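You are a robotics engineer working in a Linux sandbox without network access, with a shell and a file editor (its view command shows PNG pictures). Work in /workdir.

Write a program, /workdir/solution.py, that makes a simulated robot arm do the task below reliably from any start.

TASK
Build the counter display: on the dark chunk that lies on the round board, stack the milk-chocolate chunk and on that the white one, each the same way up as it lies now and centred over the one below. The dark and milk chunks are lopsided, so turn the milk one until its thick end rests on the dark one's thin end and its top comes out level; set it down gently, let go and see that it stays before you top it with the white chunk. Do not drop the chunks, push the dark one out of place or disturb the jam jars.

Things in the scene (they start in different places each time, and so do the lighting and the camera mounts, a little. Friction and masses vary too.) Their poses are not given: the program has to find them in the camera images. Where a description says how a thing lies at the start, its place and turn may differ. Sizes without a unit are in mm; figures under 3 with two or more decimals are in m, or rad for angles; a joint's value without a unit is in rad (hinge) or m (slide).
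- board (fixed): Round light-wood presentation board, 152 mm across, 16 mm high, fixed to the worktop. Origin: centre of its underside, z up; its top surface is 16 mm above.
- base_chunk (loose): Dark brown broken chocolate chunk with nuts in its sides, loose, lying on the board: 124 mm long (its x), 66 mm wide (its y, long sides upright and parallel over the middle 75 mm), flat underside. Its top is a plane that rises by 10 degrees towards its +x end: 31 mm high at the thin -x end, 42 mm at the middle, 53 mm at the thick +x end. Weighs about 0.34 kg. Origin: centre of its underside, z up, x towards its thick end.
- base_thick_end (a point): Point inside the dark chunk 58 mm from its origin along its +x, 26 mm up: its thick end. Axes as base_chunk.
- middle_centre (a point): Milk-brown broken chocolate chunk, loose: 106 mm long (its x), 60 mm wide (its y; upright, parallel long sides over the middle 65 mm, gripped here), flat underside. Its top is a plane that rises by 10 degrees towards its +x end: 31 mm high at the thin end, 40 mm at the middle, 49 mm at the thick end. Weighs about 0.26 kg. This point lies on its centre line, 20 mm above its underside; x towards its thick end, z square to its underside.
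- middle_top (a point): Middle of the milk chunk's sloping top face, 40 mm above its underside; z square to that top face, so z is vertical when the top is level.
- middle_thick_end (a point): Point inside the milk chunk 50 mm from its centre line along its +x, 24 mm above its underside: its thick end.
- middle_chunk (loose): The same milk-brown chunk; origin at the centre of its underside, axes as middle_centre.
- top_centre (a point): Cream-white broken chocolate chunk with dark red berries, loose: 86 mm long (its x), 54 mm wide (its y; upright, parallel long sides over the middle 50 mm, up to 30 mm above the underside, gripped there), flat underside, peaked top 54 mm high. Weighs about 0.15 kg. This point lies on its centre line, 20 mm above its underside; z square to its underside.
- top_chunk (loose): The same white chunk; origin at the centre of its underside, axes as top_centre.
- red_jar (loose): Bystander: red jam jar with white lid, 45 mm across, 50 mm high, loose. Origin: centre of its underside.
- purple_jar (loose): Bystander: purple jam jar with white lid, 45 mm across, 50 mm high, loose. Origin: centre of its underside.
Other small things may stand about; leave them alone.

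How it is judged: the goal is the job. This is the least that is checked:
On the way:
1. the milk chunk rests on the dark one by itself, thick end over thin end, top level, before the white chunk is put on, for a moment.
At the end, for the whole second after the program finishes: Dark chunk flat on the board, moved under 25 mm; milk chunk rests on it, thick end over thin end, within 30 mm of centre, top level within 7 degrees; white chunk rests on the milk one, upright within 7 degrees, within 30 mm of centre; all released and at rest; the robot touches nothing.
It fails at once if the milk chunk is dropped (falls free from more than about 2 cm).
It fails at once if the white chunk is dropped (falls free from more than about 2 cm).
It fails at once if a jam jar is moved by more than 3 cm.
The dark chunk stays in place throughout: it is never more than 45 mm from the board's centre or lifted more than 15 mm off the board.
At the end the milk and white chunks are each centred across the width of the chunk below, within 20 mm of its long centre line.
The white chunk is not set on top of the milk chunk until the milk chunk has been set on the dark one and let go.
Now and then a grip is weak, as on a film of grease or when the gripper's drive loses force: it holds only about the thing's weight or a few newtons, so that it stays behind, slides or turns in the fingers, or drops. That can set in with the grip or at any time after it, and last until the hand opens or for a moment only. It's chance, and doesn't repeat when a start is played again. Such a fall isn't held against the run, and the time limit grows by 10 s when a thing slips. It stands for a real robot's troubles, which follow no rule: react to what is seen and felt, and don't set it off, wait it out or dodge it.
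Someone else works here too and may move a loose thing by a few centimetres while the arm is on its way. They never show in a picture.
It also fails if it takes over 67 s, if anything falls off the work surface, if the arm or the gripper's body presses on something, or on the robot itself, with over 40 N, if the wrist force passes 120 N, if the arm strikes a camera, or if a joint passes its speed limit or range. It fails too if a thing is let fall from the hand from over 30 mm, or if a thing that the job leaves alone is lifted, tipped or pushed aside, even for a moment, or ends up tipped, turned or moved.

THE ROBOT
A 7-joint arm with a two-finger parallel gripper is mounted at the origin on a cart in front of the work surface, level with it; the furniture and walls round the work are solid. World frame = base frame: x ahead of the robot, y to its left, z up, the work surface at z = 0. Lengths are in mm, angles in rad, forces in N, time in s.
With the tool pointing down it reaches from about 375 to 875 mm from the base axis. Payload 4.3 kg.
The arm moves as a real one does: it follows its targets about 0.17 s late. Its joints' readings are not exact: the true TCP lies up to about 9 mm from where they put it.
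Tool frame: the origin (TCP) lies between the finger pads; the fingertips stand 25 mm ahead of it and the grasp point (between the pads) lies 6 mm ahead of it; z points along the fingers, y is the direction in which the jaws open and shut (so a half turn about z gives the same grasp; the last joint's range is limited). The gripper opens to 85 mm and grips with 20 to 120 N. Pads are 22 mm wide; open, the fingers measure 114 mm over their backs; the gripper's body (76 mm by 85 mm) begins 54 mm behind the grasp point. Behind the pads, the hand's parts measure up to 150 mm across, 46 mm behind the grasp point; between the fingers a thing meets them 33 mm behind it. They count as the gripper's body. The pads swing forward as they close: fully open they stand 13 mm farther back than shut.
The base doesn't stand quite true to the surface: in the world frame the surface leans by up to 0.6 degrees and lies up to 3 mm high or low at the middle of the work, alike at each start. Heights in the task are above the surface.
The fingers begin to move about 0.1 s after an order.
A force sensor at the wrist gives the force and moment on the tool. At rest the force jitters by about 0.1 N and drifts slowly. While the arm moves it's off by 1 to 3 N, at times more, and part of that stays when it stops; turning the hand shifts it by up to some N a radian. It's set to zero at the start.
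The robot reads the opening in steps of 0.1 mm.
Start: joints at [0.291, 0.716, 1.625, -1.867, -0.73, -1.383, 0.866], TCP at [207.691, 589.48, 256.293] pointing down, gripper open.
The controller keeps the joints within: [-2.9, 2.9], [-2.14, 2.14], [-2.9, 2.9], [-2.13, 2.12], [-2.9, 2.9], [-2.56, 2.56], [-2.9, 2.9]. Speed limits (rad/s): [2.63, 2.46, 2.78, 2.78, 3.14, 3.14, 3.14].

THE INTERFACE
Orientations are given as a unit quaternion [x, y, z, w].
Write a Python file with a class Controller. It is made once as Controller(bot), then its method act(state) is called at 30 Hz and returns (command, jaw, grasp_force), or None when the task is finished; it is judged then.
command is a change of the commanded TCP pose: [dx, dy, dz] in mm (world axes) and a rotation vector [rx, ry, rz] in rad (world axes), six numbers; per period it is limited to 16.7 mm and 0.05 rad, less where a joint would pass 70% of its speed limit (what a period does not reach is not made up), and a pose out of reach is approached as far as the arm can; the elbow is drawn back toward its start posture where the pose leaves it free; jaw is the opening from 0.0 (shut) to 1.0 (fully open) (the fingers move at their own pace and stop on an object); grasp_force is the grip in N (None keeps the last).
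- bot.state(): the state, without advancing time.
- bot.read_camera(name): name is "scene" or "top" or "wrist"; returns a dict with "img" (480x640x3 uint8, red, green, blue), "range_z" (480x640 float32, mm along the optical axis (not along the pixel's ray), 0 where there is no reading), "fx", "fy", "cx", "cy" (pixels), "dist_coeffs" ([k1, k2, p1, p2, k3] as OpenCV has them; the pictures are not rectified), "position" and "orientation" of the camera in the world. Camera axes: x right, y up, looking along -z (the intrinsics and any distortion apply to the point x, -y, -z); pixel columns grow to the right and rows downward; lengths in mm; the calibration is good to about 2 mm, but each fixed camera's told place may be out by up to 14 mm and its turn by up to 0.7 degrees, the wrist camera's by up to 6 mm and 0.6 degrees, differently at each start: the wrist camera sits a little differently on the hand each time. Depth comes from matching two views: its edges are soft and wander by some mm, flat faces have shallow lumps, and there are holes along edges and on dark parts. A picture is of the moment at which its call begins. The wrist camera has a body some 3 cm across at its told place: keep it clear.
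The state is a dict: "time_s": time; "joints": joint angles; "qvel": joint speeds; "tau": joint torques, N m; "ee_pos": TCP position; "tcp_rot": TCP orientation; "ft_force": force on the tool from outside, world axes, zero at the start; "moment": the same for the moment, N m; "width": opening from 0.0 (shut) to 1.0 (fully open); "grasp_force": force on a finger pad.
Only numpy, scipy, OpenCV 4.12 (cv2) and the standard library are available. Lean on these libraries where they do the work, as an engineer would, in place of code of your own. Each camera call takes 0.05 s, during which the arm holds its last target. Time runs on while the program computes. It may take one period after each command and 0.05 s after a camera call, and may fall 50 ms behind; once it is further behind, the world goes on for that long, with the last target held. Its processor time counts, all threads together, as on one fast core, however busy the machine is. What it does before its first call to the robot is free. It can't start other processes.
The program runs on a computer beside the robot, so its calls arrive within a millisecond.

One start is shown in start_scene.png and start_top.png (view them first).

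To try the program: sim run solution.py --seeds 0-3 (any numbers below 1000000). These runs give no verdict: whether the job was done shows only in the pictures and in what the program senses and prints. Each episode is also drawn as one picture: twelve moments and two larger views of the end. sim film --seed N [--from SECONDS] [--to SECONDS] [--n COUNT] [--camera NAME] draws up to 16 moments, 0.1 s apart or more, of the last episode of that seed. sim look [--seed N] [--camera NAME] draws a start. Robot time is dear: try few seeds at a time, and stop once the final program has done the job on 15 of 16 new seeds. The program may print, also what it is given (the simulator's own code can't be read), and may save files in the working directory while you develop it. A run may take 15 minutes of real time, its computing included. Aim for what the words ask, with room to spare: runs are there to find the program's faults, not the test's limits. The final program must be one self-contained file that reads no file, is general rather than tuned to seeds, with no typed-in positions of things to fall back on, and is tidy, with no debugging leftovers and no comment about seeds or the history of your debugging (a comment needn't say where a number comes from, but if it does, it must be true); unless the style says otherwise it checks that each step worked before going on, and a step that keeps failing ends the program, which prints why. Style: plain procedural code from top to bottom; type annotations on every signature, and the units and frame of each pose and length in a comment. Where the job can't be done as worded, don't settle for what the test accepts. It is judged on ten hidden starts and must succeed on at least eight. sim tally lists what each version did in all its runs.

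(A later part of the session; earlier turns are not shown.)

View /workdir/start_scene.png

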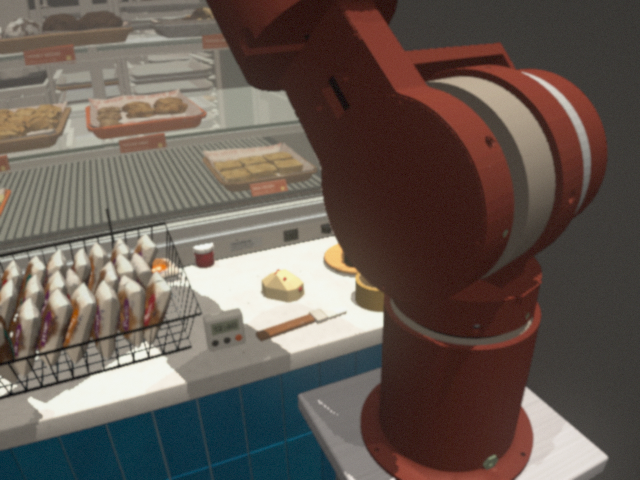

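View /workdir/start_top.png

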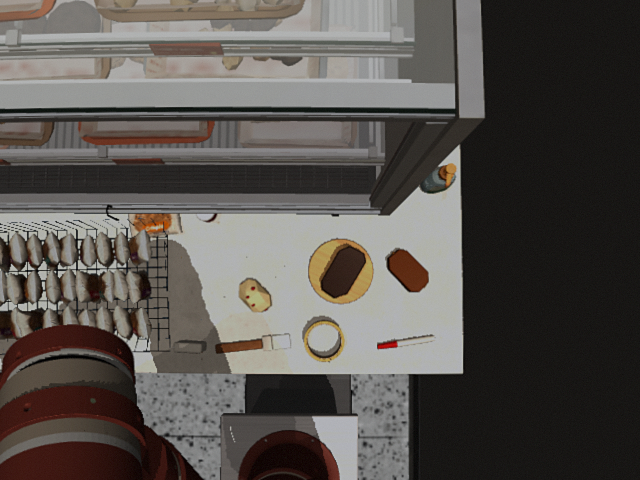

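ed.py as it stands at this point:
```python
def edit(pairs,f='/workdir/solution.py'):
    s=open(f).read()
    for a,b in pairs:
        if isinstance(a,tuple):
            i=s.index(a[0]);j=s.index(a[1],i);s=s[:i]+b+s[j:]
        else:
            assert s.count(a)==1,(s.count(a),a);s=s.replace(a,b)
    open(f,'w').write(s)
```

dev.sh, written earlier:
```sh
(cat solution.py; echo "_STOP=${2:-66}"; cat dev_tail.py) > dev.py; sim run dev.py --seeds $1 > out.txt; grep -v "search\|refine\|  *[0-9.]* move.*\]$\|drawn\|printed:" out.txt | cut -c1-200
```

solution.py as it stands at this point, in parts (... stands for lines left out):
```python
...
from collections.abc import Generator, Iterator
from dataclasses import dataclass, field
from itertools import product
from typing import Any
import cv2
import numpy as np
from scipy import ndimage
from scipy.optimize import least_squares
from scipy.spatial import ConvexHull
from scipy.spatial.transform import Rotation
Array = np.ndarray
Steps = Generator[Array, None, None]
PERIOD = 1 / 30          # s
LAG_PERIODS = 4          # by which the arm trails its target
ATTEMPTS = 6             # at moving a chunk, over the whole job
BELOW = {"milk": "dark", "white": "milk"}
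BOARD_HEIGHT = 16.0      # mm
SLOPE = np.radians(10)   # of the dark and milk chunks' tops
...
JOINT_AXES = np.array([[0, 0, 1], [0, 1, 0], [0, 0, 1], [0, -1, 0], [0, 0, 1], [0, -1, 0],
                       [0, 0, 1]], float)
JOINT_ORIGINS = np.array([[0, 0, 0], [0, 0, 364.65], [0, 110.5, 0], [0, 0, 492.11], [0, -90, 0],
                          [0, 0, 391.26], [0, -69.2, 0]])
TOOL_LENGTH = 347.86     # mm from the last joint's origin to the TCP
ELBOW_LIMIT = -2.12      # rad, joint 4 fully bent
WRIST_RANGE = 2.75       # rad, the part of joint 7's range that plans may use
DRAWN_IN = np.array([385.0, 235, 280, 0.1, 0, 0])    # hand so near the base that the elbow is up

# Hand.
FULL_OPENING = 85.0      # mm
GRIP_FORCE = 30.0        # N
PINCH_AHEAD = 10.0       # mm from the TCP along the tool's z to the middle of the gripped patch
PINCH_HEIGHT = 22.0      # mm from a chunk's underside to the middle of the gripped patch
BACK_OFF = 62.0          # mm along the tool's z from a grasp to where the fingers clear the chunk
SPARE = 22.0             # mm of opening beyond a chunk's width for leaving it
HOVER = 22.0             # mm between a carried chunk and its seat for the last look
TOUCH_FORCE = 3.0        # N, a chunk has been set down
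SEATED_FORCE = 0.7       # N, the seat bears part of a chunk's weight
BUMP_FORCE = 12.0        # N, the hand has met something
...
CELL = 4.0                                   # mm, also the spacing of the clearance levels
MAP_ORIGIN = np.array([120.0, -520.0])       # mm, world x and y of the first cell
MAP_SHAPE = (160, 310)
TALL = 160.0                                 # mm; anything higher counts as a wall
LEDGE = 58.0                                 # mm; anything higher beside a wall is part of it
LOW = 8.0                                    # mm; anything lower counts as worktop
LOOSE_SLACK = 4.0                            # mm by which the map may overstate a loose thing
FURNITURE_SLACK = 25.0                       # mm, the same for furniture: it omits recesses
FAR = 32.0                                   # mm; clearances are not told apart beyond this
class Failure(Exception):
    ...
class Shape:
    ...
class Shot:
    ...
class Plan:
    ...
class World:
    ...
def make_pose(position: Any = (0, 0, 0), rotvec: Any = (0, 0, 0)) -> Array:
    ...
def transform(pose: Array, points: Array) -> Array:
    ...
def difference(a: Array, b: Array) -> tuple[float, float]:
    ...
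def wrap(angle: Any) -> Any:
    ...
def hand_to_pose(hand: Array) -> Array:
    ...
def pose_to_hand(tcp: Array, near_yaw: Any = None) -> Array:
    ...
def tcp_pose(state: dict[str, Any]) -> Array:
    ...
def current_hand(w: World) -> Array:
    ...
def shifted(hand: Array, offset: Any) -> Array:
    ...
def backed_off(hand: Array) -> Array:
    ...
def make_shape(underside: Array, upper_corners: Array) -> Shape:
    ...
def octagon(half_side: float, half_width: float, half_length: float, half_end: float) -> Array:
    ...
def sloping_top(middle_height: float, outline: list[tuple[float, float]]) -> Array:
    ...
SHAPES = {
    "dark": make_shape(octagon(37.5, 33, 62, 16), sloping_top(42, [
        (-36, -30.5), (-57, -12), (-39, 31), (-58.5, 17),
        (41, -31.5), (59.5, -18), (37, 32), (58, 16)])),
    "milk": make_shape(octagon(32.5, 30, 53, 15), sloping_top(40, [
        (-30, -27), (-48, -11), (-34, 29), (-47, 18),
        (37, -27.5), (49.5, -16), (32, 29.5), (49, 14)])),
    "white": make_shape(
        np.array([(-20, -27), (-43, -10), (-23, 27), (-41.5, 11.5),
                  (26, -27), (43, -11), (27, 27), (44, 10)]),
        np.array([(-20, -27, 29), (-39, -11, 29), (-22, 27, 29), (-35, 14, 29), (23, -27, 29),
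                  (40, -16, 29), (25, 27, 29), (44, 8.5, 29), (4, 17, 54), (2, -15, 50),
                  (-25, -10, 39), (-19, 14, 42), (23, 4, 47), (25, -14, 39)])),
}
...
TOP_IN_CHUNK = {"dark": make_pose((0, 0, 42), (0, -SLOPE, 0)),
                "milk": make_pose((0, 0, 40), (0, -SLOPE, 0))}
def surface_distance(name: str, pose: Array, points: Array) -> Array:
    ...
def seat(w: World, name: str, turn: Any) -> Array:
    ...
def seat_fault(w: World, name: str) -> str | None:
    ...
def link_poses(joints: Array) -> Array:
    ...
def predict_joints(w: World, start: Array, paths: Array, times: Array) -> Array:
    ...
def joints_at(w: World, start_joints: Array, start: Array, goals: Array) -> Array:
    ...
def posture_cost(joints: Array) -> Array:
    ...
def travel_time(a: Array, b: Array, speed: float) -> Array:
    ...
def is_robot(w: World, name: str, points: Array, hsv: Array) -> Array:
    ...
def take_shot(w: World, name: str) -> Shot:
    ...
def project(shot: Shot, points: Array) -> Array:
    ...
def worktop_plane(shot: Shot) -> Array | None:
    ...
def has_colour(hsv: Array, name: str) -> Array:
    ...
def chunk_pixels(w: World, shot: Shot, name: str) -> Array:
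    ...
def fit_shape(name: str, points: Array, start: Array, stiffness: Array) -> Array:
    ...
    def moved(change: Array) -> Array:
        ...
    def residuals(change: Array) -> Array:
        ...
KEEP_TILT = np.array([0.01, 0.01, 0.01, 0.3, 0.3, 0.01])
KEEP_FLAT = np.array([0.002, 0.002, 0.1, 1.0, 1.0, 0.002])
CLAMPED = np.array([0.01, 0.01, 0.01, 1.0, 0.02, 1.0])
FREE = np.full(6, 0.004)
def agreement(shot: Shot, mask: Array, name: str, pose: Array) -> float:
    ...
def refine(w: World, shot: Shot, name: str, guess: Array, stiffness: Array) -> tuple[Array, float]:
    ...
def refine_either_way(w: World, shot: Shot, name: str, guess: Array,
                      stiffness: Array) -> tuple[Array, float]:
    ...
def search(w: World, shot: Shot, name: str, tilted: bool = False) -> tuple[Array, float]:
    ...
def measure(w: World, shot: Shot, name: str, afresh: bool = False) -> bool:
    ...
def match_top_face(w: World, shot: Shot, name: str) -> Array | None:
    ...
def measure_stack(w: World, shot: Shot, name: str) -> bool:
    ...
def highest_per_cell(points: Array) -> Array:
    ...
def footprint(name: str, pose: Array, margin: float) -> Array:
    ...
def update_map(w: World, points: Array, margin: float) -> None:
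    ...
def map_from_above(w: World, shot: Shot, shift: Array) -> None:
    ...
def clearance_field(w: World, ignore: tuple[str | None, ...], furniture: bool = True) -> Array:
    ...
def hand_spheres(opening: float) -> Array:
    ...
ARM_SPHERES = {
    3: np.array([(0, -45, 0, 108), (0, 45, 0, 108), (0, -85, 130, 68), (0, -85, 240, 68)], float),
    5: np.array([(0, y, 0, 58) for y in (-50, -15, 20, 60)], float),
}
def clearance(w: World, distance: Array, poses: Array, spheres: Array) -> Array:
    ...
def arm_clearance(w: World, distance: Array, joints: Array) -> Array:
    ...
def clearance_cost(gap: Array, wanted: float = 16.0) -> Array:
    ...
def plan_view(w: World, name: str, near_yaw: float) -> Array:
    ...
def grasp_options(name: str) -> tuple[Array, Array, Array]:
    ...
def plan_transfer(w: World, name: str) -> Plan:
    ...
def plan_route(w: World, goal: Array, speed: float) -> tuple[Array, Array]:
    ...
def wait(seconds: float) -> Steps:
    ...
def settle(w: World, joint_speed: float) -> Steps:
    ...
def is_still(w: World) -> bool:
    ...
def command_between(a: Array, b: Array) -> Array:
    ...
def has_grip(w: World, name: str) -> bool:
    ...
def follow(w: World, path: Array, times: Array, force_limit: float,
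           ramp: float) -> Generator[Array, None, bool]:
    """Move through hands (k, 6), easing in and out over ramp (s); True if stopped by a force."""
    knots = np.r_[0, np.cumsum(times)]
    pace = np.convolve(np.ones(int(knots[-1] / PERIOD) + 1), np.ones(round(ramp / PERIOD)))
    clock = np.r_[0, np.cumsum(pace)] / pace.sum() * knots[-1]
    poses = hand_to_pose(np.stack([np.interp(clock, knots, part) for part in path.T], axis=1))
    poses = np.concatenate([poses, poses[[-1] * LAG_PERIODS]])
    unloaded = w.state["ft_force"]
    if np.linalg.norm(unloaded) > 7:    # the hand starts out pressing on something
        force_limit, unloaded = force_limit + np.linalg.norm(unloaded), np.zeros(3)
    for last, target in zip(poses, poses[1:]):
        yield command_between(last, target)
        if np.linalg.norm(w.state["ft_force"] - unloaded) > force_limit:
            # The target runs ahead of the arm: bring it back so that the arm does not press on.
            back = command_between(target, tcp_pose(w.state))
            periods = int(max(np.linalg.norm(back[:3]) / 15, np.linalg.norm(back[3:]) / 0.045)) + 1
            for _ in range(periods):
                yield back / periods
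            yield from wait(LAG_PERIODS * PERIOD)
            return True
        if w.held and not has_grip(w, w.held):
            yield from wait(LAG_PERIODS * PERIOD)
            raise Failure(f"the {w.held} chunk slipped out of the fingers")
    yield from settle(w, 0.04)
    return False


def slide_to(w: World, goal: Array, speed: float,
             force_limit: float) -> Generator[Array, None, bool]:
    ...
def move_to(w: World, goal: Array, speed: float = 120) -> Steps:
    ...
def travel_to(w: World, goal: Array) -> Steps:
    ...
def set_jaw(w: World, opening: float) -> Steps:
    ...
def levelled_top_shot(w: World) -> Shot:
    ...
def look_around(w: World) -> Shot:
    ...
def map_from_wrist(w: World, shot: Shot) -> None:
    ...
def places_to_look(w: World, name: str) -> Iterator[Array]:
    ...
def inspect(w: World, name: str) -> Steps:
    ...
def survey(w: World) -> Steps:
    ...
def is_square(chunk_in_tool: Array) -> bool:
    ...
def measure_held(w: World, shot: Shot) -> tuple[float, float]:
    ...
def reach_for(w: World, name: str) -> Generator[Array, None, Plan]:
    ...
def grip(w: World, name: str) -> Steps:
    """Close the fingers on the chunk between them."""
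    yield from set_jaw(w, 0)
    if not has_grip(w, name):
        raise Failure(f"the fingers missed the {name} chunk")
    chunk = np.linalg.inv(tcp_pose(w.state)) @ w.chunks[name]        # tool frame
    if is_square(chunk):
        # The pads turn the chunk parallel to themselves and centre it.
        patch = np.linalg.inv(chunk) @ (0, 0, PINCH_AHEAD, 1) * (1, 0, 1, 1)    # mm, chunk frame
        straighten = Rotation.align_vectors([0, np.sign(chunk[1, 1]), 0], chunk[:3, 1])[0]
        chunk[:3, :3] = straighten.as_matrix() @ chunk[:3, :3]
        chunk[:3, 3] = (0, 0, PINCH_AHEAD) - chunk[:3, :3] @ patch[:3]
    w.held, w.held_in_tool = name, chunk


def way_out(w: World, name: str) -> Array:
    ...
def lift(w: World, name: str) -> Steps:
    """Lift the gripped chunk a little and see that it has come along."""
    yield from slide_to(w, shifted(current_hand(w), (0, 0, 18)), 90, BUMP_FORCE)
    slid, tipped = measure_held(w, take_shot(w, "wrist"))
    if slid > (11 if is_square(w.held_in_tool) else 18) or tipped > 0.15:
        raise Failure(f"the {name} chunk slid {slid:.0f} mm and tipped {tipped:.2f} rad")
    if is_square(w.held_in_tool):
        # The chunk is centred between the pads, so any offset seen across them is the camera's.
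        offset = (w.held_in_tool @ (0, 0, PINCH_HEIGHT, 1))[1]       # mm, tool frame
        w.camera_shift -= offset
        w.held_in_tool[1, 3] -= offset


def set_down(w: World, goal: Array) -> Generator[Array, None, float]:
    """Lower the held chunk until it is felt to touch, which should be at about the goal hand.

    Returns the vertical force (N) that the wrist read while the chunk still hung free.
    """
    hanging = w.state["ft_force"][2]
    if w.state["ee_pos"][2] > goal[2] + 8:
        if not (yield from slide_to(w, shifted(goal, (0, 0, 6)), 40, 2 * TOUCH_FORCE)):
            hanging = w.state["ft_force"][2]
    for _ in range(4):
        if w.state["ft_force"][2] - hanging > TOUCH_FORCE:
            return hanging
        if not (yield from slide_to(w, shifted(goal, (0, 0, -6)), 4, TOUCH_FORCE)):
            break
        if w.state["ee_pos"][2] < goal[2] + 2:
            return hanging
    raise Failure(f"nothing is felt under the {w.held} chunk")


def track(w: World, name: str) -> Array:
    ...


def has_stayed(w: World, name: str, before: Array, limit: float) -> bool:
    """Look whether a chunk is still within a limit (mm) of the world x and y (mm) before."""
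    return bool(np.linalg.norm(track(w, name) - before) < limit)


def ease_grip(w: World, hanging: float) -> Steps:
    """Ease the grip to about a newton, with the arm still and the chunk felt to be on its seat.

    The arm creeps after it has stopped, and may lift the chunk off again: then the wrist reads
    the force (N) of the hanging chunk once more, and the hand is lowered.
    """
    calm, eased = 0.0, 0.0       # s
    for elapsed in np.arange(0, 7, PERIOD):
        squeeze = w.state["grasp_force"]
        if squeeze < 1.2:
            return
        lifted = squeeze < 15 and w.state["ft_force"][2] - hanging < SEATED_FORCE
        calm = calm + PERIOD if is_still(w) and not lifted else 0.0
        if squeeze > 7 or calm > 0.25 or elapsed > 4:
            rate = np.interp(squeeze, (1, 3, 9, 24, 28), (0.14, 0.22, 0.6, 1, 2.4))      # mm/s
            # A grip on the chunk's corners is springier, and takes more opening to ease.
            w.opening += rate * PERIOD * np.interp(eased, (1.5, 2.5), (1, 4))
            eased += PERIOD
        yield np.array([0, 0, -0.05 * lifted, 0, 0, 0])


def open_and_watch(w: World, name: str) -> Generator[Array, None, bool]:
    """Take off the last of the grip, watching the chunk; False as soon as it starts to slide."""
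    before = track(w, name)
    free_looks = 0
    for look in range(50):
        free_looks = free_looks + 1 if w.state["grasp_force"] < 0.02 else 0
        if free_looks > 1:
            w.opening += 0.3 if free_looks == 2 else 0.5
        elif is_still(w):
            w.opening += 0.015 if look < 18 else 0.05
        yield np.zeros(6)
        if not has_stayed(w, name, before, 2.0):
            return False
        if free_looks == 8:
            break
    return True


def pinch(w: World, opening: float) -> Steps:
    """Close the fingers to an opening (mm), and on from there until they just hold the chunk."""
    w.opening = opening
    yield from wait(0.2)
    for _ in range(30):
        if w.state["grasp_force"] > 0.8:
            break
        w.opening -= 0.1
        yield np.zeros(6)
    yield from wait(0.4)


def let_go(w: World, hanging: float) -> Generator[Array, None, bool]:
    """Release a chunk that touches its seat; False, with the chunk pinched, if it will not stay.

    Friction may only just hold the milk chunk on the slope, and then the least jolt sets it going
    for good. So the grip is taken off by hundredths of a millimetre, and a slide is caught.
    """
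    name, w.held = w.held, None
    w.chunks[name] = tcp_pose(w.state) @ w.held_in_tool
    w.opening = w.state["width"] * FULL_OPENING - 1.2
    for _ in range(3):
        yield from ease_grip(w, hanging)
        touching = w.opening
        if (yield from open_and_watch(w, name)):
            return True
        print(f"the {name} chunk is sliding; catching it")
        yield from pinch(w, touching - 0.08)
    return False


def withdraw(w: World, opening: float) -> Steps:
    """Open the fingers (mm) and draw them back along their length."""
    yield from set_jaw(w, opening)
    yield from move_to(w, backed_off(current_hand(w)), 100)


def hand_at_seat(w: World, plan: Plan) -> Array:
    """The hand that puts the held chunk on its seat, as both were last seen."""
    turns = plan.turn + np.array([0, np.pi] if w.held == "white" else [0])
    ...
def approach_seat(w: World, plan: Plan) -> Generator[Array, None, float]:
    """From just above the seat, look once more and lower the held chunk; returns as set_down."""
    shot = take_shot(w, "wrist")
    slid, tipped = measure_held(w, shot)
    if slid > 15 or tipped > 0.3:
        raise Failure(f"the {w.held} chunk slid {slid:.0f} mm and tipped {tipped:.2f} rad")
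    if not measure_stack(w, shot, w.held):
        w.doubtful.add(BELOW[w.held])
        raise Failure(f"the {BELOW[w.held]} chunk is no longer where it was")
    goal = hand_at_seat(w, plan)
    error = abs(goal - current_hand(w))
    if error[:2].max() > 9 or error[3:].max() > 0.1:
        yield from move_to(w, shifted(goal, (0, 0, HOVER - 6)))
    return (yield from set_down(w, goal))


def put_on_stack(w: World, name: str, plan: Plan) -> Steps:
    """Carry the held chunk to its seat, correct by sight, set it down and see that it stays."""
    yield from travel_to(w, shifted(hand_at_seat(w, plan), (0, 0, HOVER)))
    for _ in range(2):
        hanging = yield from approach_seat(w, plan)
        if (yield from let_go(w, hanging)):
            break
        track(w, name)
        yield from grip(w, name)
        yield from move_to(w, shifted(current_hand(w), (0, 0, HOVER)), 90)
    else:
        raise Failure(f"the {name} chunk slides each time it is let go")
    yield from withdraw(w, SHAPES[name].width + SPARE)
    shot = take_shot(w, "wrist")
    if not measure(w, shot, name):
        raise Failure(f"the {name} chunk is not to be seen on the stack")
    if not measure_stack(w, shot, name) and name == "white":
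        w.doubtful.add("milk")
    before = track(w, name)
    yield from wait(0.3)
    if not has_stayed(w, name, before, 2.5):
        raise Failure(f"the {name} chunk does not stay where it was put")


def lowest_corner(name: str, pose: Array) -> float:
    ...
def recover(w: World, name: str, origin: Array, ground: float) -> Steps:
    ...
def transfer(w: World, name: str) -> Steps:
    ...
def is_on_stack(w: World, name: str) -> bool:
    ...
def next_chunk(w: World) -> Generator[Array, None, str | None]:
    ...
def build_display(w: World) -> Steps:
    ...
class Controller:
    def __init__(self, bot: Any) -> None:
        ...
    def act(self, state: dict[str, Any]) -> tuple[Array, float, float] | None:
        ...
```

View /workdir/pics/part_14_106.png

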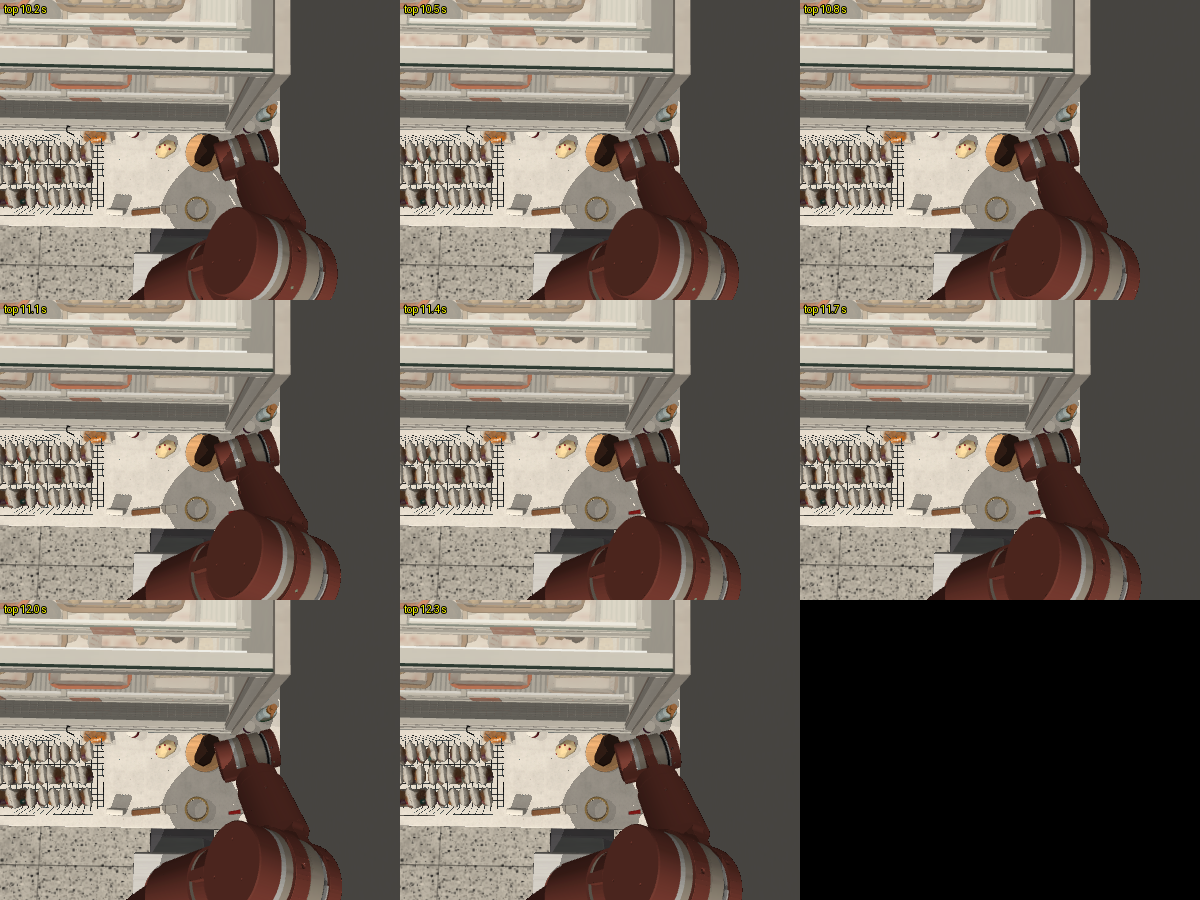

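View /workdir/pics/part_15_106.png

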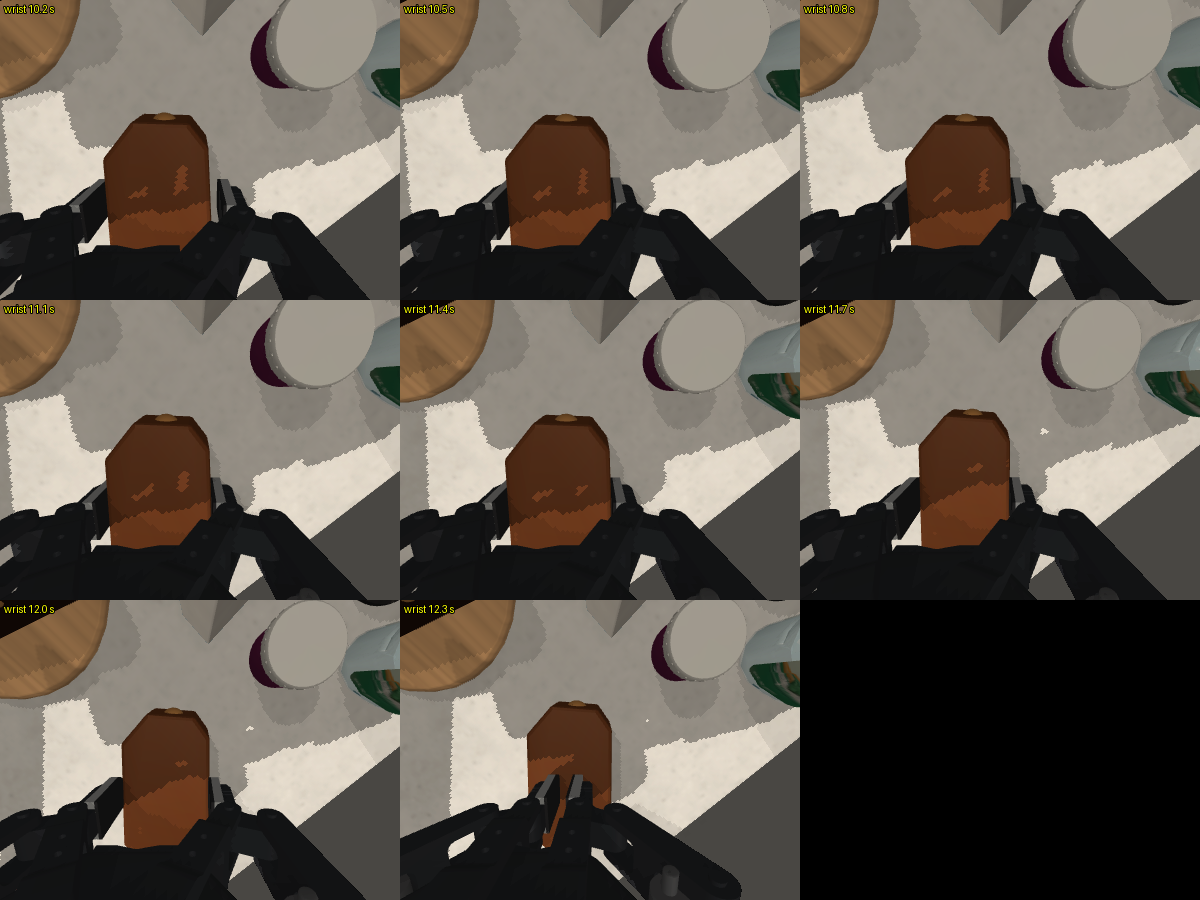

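```bash
cd /workdir && cat > e.py <<'EOF'
from ed import edit
edit([
('''PINCH_AHEAD = 10''','''OVERTRAVEL = 10.0        # mm ordered under a chunk's width: the pads swing little if it slips out
PINCH_AHEAD = 10'''),
("    yield from set_jaw(w, 0)\n","    yield from set_jaw(w, SHAPES[name].width - OVERTRAVEL)\n"),
('''        if w.held and not has_grip(w, w.held):
            yield from wait(LAG_PERIODS * PERIOD)
            raise Failure(f"the {w.held} chunk slipped out of the fingers")
''',''),
('''        yield command_between(last, target)
''','''        yield command_between(last, target)
        if w.held and not has_grip(w, w.held):
            yield from wait(LAG_PERIODS * PERIOD)
            raise Failure(f"the {w.held} chunk slipped out of the fingers")
'''),
(('''    yield from slide_to(w, shifted(current_hand(w), (0, 0, 18))''','''    if is_square(w.held_in_tool):
        # The chunk is centred'''),'''    squeeze = w.state["grasp_force"]
    yield from slide_to(w, shifted(current_hand(w), (0, 0, 18)), 90, BUMP_FORCE)
    expected = tcp_pose(w.state) @ w.held_in_tool
    slid, tipped = measure_held(w, take_shot(w, "wrist"))
    sank = expected[2, 3] - w.chunks[name][2, 3]     # mm
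    if slid > 18 or tipped > 0.15 or sank > (3 if is_square(w.held_in_tool) else 10):
        raise Failure(f"the {name} chunk slips in the fingers")
    if squeeze < GRIP_FORCE / 2 or abs(w.state["grasp_force"] - squeeze) > 3:
        raise Failure(f"the grip on the {name} chunk is not steady")
'''),
('''            return hanging
    raise Failure(f"nothing is felt''','''            return hanging
    # A weak grip passes on no force; the chunk then shows that it has landed by staying behind.
    if measure_held(w, take_shot(w, "wrist"))[0] > 3:
        return hanging
    raise Failure(f"nothing is felt'''),
(('def ease_grip(','def withdraw('),'''def ease_grip(w: World, hanging: float) -> Steps:
    """Ease the grip to about a newton, with the arm still and the chunk felt to be on its seat.

    The arm creeps after it has stopped, and may lift the chunk off again: then the wrist reads
    the force (N) of the hanging chunk once more, and the hand is lowered.
    """
    w.opening = w.state["width"] * FULL_OPENING - 1.2
    calm, eased = 0.0, 0.0       # s
    lowered = 0.0                # mm
    for elapsed in np.arange(0, 7, PERIOD):
        squeeze = w.state["grasp_force"]
        if squeeze < 1.2:
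            return
        lifted = squeeze < 15 and w.state["ft_force"][2] - hanging < SEATED_FORCE
        step = 0.05 if lifted and lowered < 3 else 0.0       # mm
        lowered += step
        calm = calm + PERIOD if is_still(w) and not step else 0.0
        if squeeze > 7 or calm > 0.25 or elapsed > 4:
            rate = np.interp(squeeze, (1, 3, 9, 24, 28), (0.14, 0.22, 0.6, 1, 2.4))      # mm/s
            # A grip on the chunk's corners is springier, and takes more opening to ease.
            w.opening += rate * PERIOD * np.interp(eased, (1.5, 2.5), (1, 4))
            eased += PERIOD
        yield np.array([0, 0, -step, 0, 0, 0])


def open_and_watch(w: World, name: str) -> Generator[Array, None, bool]:
    """Take off the last of the grip, watching the chunk; False as soon as it starts to slide."""
    before = track(w, name)
    calm_looks = 0
    for look in range(45):
        calm_looks = calm_looks + 1 if is_still(w) else 0
        if w.state["grasp_force"] < (0.15 if calm_looks > 2 else 0.02):
            break
        if calm_looks:
            w.opening += 0.015 if look < 18 else 0.05
        yield np.zeros(6)
        if not has_stayed(w, name, before, 2.0):
            return False
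    # Pads that are only just clear would knock the chunk when the arm twitches.
    w.opening += 2
    for _ in range(8):
        yield np.zeros(6)
        if not has_stayed(w, name, before, 2.0):
            return False
    return True


def catch(w: World, name: str) -> Steps:
    """Grip a sliding chunk again; the white one is pressed down to stop the milk one under it."""
    w.opening = SHAPES[name].width - OVERTRAVEL
    yield from wait(0.13)
    if name == "white":
        yield from slide_to(w, shifted(current_hand(w), (0, 0, -6)), 12, 5.0)
    track(w, name)
    yield from grip(w, name)


def let_go(w: World, name: str, hanging: float) -> Generator[Array, None, bool]:
    """Release a chunk that touches its seat; False, with the chunk held, if it will not stay.

    Friction may only just hold the milk chunk on the slope, and then the least jolt sets it going
    for good. So the grip is taken off by hundredths of a millimetre, and a slide is caught.
    """
    for _ in range(3):
        w.chunks[name], w.held = tcp_pose(w.state) @ w.held_in_tool, None
        yield from ease_grip(w, hanging)
        if (yield from open_and_watch(w, name)):
            return True
        print(f"the {name} chunk is sliding; catching it")
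        yield from catch(w, name)
    return False


'''),
('''        if (yield from let_go(w, hanging)):
            break
        track(w, name)
        yield from grip(w, name)
''','''        if (yield from let_go(w, name, hanging)):
            break
'''),
('''    slid, tipped = measure_held(w, shot)
    if slid > 15 or tipped > 0.3:
        raise Failure(f"the {w.held} chunk slid {slid:.0f} mm and tipped {tipped:.2f} rad")
''','''    slid, tipped = measure_held(w, shot)
    if tipped > 0.3:
        raise Failure(f"the {w.held} chunk has tipped by {tipped:.2f} rad in the fingers")
    if slid > 2:
        print(f"the {w.held} chunk has slid {slid:.0f} mm in the fingers; allowing for it")
'''),
])
EOF
python3 e.py; awk 'length>100{print FILENAME": "FNR": "length}' solution.py;  sh dev.sh 103,106,110-113 | grep -v "PLAN milk\|stack\|seat milk"; sim tally | tail -2
```

```text
seed 103: stopped at 47.15 s: the force at the wrist passed 120 N (47.15 s, 1.97 s of it while the program computed)
  peaks (forces smoothed over 0.04 s; joint_speed as a share of its limit): {'wrist_N': 121.3, 'joint_speed': 0.56}; upsets: ['middle_chunk was moved 18 mm at 3.2 s']
     11.2   held [-1.7  5.  30.2] yaw 0.0 tilt 0.1 [5.06 0.  ] w 59.3 F [-1.23 -0.34 -1.57] 33
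     13.7   held [-1.5 -0.1 30.2] yaw 0.0 tilt 0.1 [0.18 0.  ] w 59.3 F [-1.57  0.61 -1.97] 33
     18.0   eased 1.2 down 0.0 support 2.3
     21.3 PLAN white [ 374.85 -214.6    25.22   -1.48    0.      0.  ] [ 516.89 -146.72  124.8    -2.72   -0.     -0.  ] open 72 gap 12.7 12.7 g [16.  0. 32.] yaw 180.0 tilt 0.0 turn 3.14
     23.0 PLAN white [ 380.39 -228.2    27.05   -1.1     0.      0.  ] [ 502.32 -153.33  124.78    0.43   -0.     -0.  ] open 72 gap 13.1 13.1 g [ 0.  0. 32.] yaw 0.0 tilt 0.0 turn 3.14
     26.9   held [-0.  -0.8 31.6] yaw 0.0 tilt 0.3 [0.81 0.01] w 53.1 F [-1.25 -0.08 -1.09] 32
     29.2   held [-0.  -0.  31.6] yaw 0.0 tilt 0.3 [0.02 0.  ] w 53.1 F [-0.35 -0.04 -1.33] 32
     35.6   eased 3.3 down -2.0 support 2.98
    the white chunk is sliding; catching it
     38.6   eased 1.0 down -0.2 support 0.39
    the white chunk is sliding; catching it
     42.7   eased 1.4 down 0.0 support 3.4
    the white chunk is sliding; catching it
     45.3   held [-26.4   0.2  30.5] yaw 0.0 tilt 1.3 [0.45 0.01] w 52.9 F [ 0.09 -0.52 -0.71] 32
    the milk chunk is no longer where it was
seed 106: ran (54.11 s, 2.19 s of it while the program computed)
  peaks (forces smoothed over 0.04 s; joint_speed as a share of its limit): {'wrist_N': 38.53, 'joint_speed': 0.56}
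     11.9   held [ 3.7  0.9 32.7] yaw -180.0 tilt 4.5 [2.74 0.  ] w 59.4 F [ 0.78 -0.11 -2.08] 33
    the grip on the milk chunk is not steady
     19.1   held [ 2.7  1.  32.1] yaw -180.0 tilt 4.6 [1.57 0.  ] w 59.5 F [ 0.85 -0.18 -2.02] 33
    the grip on the milk chunk is not steady
     25.8   held [ 2.3  1.1 32.1] yaw -180.0 tilt 4.7 [2.01 0.  ] w 59.4 F [ 0.46  0.33 -2.1 ] 33
    the grip on the milk chunk is not steady
     33.0   held [ 1.9  0.7 32.1] yaw -180.0 tilt 4.6 [1.58 0.  ] w 59.5 F [ 0.75 -0.52 -2.12] 33
    the grip on the milk chunk is not steady
    the milk chunk does not sit in the fingers as it should
     44.0   held [ 2.2  1.2 26.5] yaw -180.0 tilt 4.7 [5.55 0.  ] w 59.7 F [-0.04  0.31  1.39] 10
     48.7   held [ 1.1  1.1 31.5] yaw -180.0 tilt 4.7 [1.42 0.  ] w 59.5 F [ 0.84 -0.33 -2.11] 33
    the grip on the milk chunk is not steady
    stopped: the milk chunk is still not in place after 6 attempts
     52.7 END d/r218801.pkl shift 0.0
seed 110: ran (66.68 s, 2.72 s of it while the program computed)
  peaks (forces smoothed over 0.04 s; joint_speed as a share of its limit): {'wrist_N': 49.15, 'joint_speed': 0.56}
     10.7   held [ 3.5  0.5 50. ] yaw -180.0 tilt 0.1 [18.35  0.  ] w 58.6 F [ 0.25  0.18 -2.18] 33
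    the milk chunk slips in the fingers
     15.9   held [ 3.8  0.3 32.9] yaw -180.0 tilt 0.1 [0.81 0.  ] w 59.3 F [-0.01  0.23 -2.26] 33
    the grip on the milk chunk is not steady
     23.0   held [ 3.3  0.3 32. ] yaw -180.0 tilt 0.1 [0.6 0. ] w 59.3 F [ 0.11  0.34 -2.07] 33
    the grip on the milk chunk is not steady
    the milk chunk does not sit in the fingers as it should
     33.9   held [ 1.9  0.8 26.1] yaw -180.0 tilt 0.1 [5.13 0.  ] w 59.7 F [-1.    0.52  0.9 ] 7
     38.5   held [ 3.1  0.5 31.4] yaw 180.0 tilt 0.1 [0.8 0. ] w 59.3 F [-0.17  0.52 -1.96] 33
     40.7   held [ 3.1  0.3 31.5] yaw 180.0 tilt 0.1 [0.27 0.  ] w 59.3 F [-1.44 -0.6  -2.62] 33
     45.9   eased 2.6 down -1.7 support 2.93
     48.8 PLAN white [511.42  67.41  27.36   0.32   0.06  -0.17] [523.17 -87.94 127.98   0.25   0.04  -0.17] open 84 gap 25.0 25.0 g [-1.8  0.  31.8] yaw 0.0 tilt 10.3 turn 3.14
     50.3 PLAN white [515.01  62.36  33.14   0.17   0.03  -0.18] [523.17 -87.94 127.98   0.25   0.04  -0.17] open 84 gap 20.7 20.7 g [-1.8  0.  31.8] yaw 0.0 tilt 10.3 turn 3.14
     54.0   held [-2.7  1.2 30.6] yaw 0.0 tilt 10.0 [1.23 0.  ] w 53.1 F [-1.78 -0.32 -1.36] 32
     55.6   held [-2.5 -0.1 30.6] yaw 0.0 tilt 10.0 [0.16 0.  ] w 53.1 F [-2.28 -0.24 -2.67] 32
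     62.1   eased 3.4 down -1.95 support 4.0
     65.3   seat white [-2.5  0.9 -0.7] yaw 178.8 tilt 0.3
    the display stands
     65.3 END d/r218849.pkl shift -1.6
seed 111: ran (63.06 s, 2.69 s of it while the program computed)
  peaks (forces smoothed over 0.04 s; joint_speed as a share of its limit): {'wrist_N': 44.06, 'joint_speed': 0.56}
     10.1   held [-3.3  3.5 31. ] yaw 0.0 tilt 4.6 [3.48 0.  ] w 59.3 F [-0.8  -0.87 -1.5 ] 33
    the grip on the milk chunk is not steady
     18.5   held [-25.4   4.   33.4] yaw -0.0 tilt 1.8 [4.54 0.03] w 59.3 F [-0.85 -0.76 -1.35] 33
     20.9   held [-25.4  -0.   33.4] yaw -0.0 tilt 1.8 [0.05 0.  ] w 59.3 F [-1.22 -0.4  -1.36] 33
     25.2   eased 1.7 down 0.0 support 4.07
     28.4 PLAN white [390.35 151.99  27.3   -1.59   0.18  -0.  ] [ 468.19 -108.31  124.8     0.69   -0.12    0.14] open 84 gap 17.2 17.2 g [-1.8  0.  31.8] yaw 180.0 tilt 10.3 turn 0.0
     30.4 PLAN white [390.45 152.92  31.94  -1.71   0.     0.  ] [ 460.66 -114.57  125.01   -2.45   -0.      0.  ] open 84 gap 10.6 10.6 g [-8.  0. 32.] yaw 180.0 tilt 0.0 turn 3.14
     34.3   held [-8.5 -1.8 32.9] yaw 180.0 tilt 3.0 [2.6  0.05] w 52.9 F [-1.62 -0.71 -0.63] 40
    the grip on the white chunk is not steady
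     38.4 PLAN white [392.33 150.67  31.98  -1.71   0.18  -0.03] [ 474.34 -103.19  124.76    0.69   -0.12    0.14] open 84 gap 16.1 16.1 g [-9.8  0.  31.8] yaw 180.0 tilt 10.3 turn 0.0
     42.1   held [-6.5 -1.6 32.9] yaw 180.0 tilt 10.1 [2.52 0.  ] w 53.1 F [-1.44 -0.2  -0.56] 32
    the grip on the white chunk is not steady
     45.9 PLAN white [393.03 151.07  31.55  -1.69   0.18  -0.02] [ 474.34 -103.19  124.76    0.69   -0.12    0.14] open 84 gap 17.1 17.1 g [-9.8  0.  31.8] yaw 180.0 tilt 10.3 turn 0.0
     49.9   held [-6.1 -1.6 32.7] yaw 180.0 tilt 10.1 [2.6 0. ] w 53.1 F [-1.47 -0.17 -0.93] 32
    the grip on the white chunk is not steady
     53.8 PLAN white [393.92 151.45  31.56  -1.67   0.18  -0.02] [ 474.34 -103.19  124.76    0.69   -0.12    0.14] open 84 gap 18.1 18.1 g [-9.8  0.  31.8] yaw 180.0 tilt 10.3 turn 0.0
     57.8   held [-6.4 -1.7 32.7] yaw 180.0 tilt 10.0 [2.74 0.  ] w 53.1 F [-1.73 -0.49 -0.19] 32
    the grip on the white chunk is not steady
    stopped: the white chunk is still not in place after 6 attempts
     61.6 END d/r218817.pkl shift -4.0
seed 112: ran (40.98 s, 1.89 s of it while the program computed)
  peaks (forces smoothed over 0.04 s; joint_speed as a share of its limit): {'wrist_N': 27.62, 'joint_speed': 0.56}
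      9.9   held [-2.6  5.6 30.3] yaw -0.0 tilt 0.0 [5.62 0.  ] w 59.3 F [ 0.15 -0.71 -2.15] 33
     13.1   held [-2.6  0.  30.3] yaw -0.0 tilt 0.0 [0.07 0.  ] w 59.3 F [ 0.35  0.17 -2.75] 33
     16.5   eased 0.9 down -0.05 support 1.08
     19.6 PLAN white [ 563.11 -258.77   29.02    2.87   -0.05   -0.17] [482.92 -77.92 126.18   2.35  -0.13  -0.12] open 84 gap 18.0 24.8 g [ 9.8  0.  31.8] yaw 0.0 tilt 10.3 turn 0.0
     22.1 PLAN white [ 558.71 -258.67   25.96    0.01    0.     -0.18] [488.53 -83.62 126.11  -0.79  -0.13  -0.12] open 84 gap 27.5 32.0 g [-1.8  0.  31.8] yaw 0.0 tilt 10.3 turn 3.14
     29.7   held [-4.5 -0.6 32.1] yaw 0.0 tilt 10.3 [0.67 0.  ] w 53.1 F [ 0.42 -0.65 -1.15] 32
     31.9   held [-4.5  0.  32. ] yaw 0.0 tilt 10.4 [0.08 0.  ] w 53.1 F [ 0.25 -1.09 -0.9 ] 32
     36.5   eased 1.5 down 0.0 support 2.65
     39.6   seat white [-1.5 -0.9 -0.5] yaw -179.9 tilt 0.2
    the display stands
     39.6 END d/r218865.pkl shift -5.0
seed 113: ran (59.58 s, 2.17 s of it while the program computed)
  peaks (forces smoothed over 0.04 s; joint_speed as a share of its limit): {'wrist_N': 28.4, 'joint_speed': 0.56}
     11.0   held [ 3.8  1.1 31. ] yaw 180.0 tilt 4.4 [1.05 0.  ] w 59.3 F [-1.1   0.55 -2.29] 33
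     14.2   held [ 3.6  0.1 31.1] yaw 180.0 tilt 4.5 [0.32 0.  ] w 59.3 F [ 0.13 -1.38 -2.04] 33
     21.7   eased 3.3 down -1.5 support 3.55
     25.0 PLAN white [ 394.22 -289.88   23.08   -0.03    0.      0.  ] [ 486.63 -179.3   125.15   -0.57   -0.01    0.01] open 85 gap 11.1 11.1 g [16.  0. 32.] yaw 165.7 tilt 0.0 turn 0.0
     26.4 PLAN white [ 412.49 -301.6    26.98    0.18   -0.     -0.  ] [ 501.8  -184.39  125.02   -0.32   -0.01    0.01] open 84 gap 16.1 16.1 g [ 0.  0. 32.] yaw 0.0 tilt 0.0 turn 3.14
     31.3   held [ 0.4  0.9 31.1] yaw 0.0 tilt 0.1 [0.93 0.  ] w 53.2 F [ 0.47 -0.7  -1.3 ] 32
    the grip on the white chunk is not steady
     35.3 PLAN white [ 414.25 -298.44   26.13    0.17   -0.      0.  ] [ 501.8  -184.39  125.02   -0.32   -0.01    0.01] open 84 gap 13.1 13.1 g [ 0.  0. 32.] yaw 0.0 tilt 0.0 turn 3.14
     38.5   held [ 0.4  1.  31.1] yaw 0.0 tilt 0.1 [1.03 0.  ] w 53.1 F [ 0.39 -0.36 -1.26] 32
    the grip on the white chunk is not steady
     42.5 PLAN white [ 415.42 -299.09   26.01    0.17   -0.      0.  ] [ 501.8  -184.39  125.02   -0.32   -0.01    0.01] open 84 gap 13.7 13.7 g [ 0.  0. 32.] yaw 0.0 tilt 0.0 turn 3.14
     45.7   held [-0.1  1.  31.4] yaw 0.0 tilt 0.1 [1.02 0.  ] w 53.1 F [ 0.66 -0.85 -1.56] 32
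     47.8   held [ 0.7  0.1 34.1] yaw 0.0 tilt 1.8 [2.68 0.03] w 52.9 F [ 0.17 -1.2  -1.75] 40
    the white chunk has slid 3 mm in the fingers; allowing for it
     54.1   eased 2.2 down -0.2 support 1.89
     58.2   seat white [-0.1  0.5 -0.8] yaw 179.4 tilt 0.3
    the display stands
     58.2 END d/r218898.pkl shift -2.0
6 run
version 21, dev.py: 6 runs, on seeds 103,106,110-113; peak wrist force 121 N, highest fall 3 mm, largest shift of a thing to be left alone 0 mm
The program as it stands hasn't run.
```

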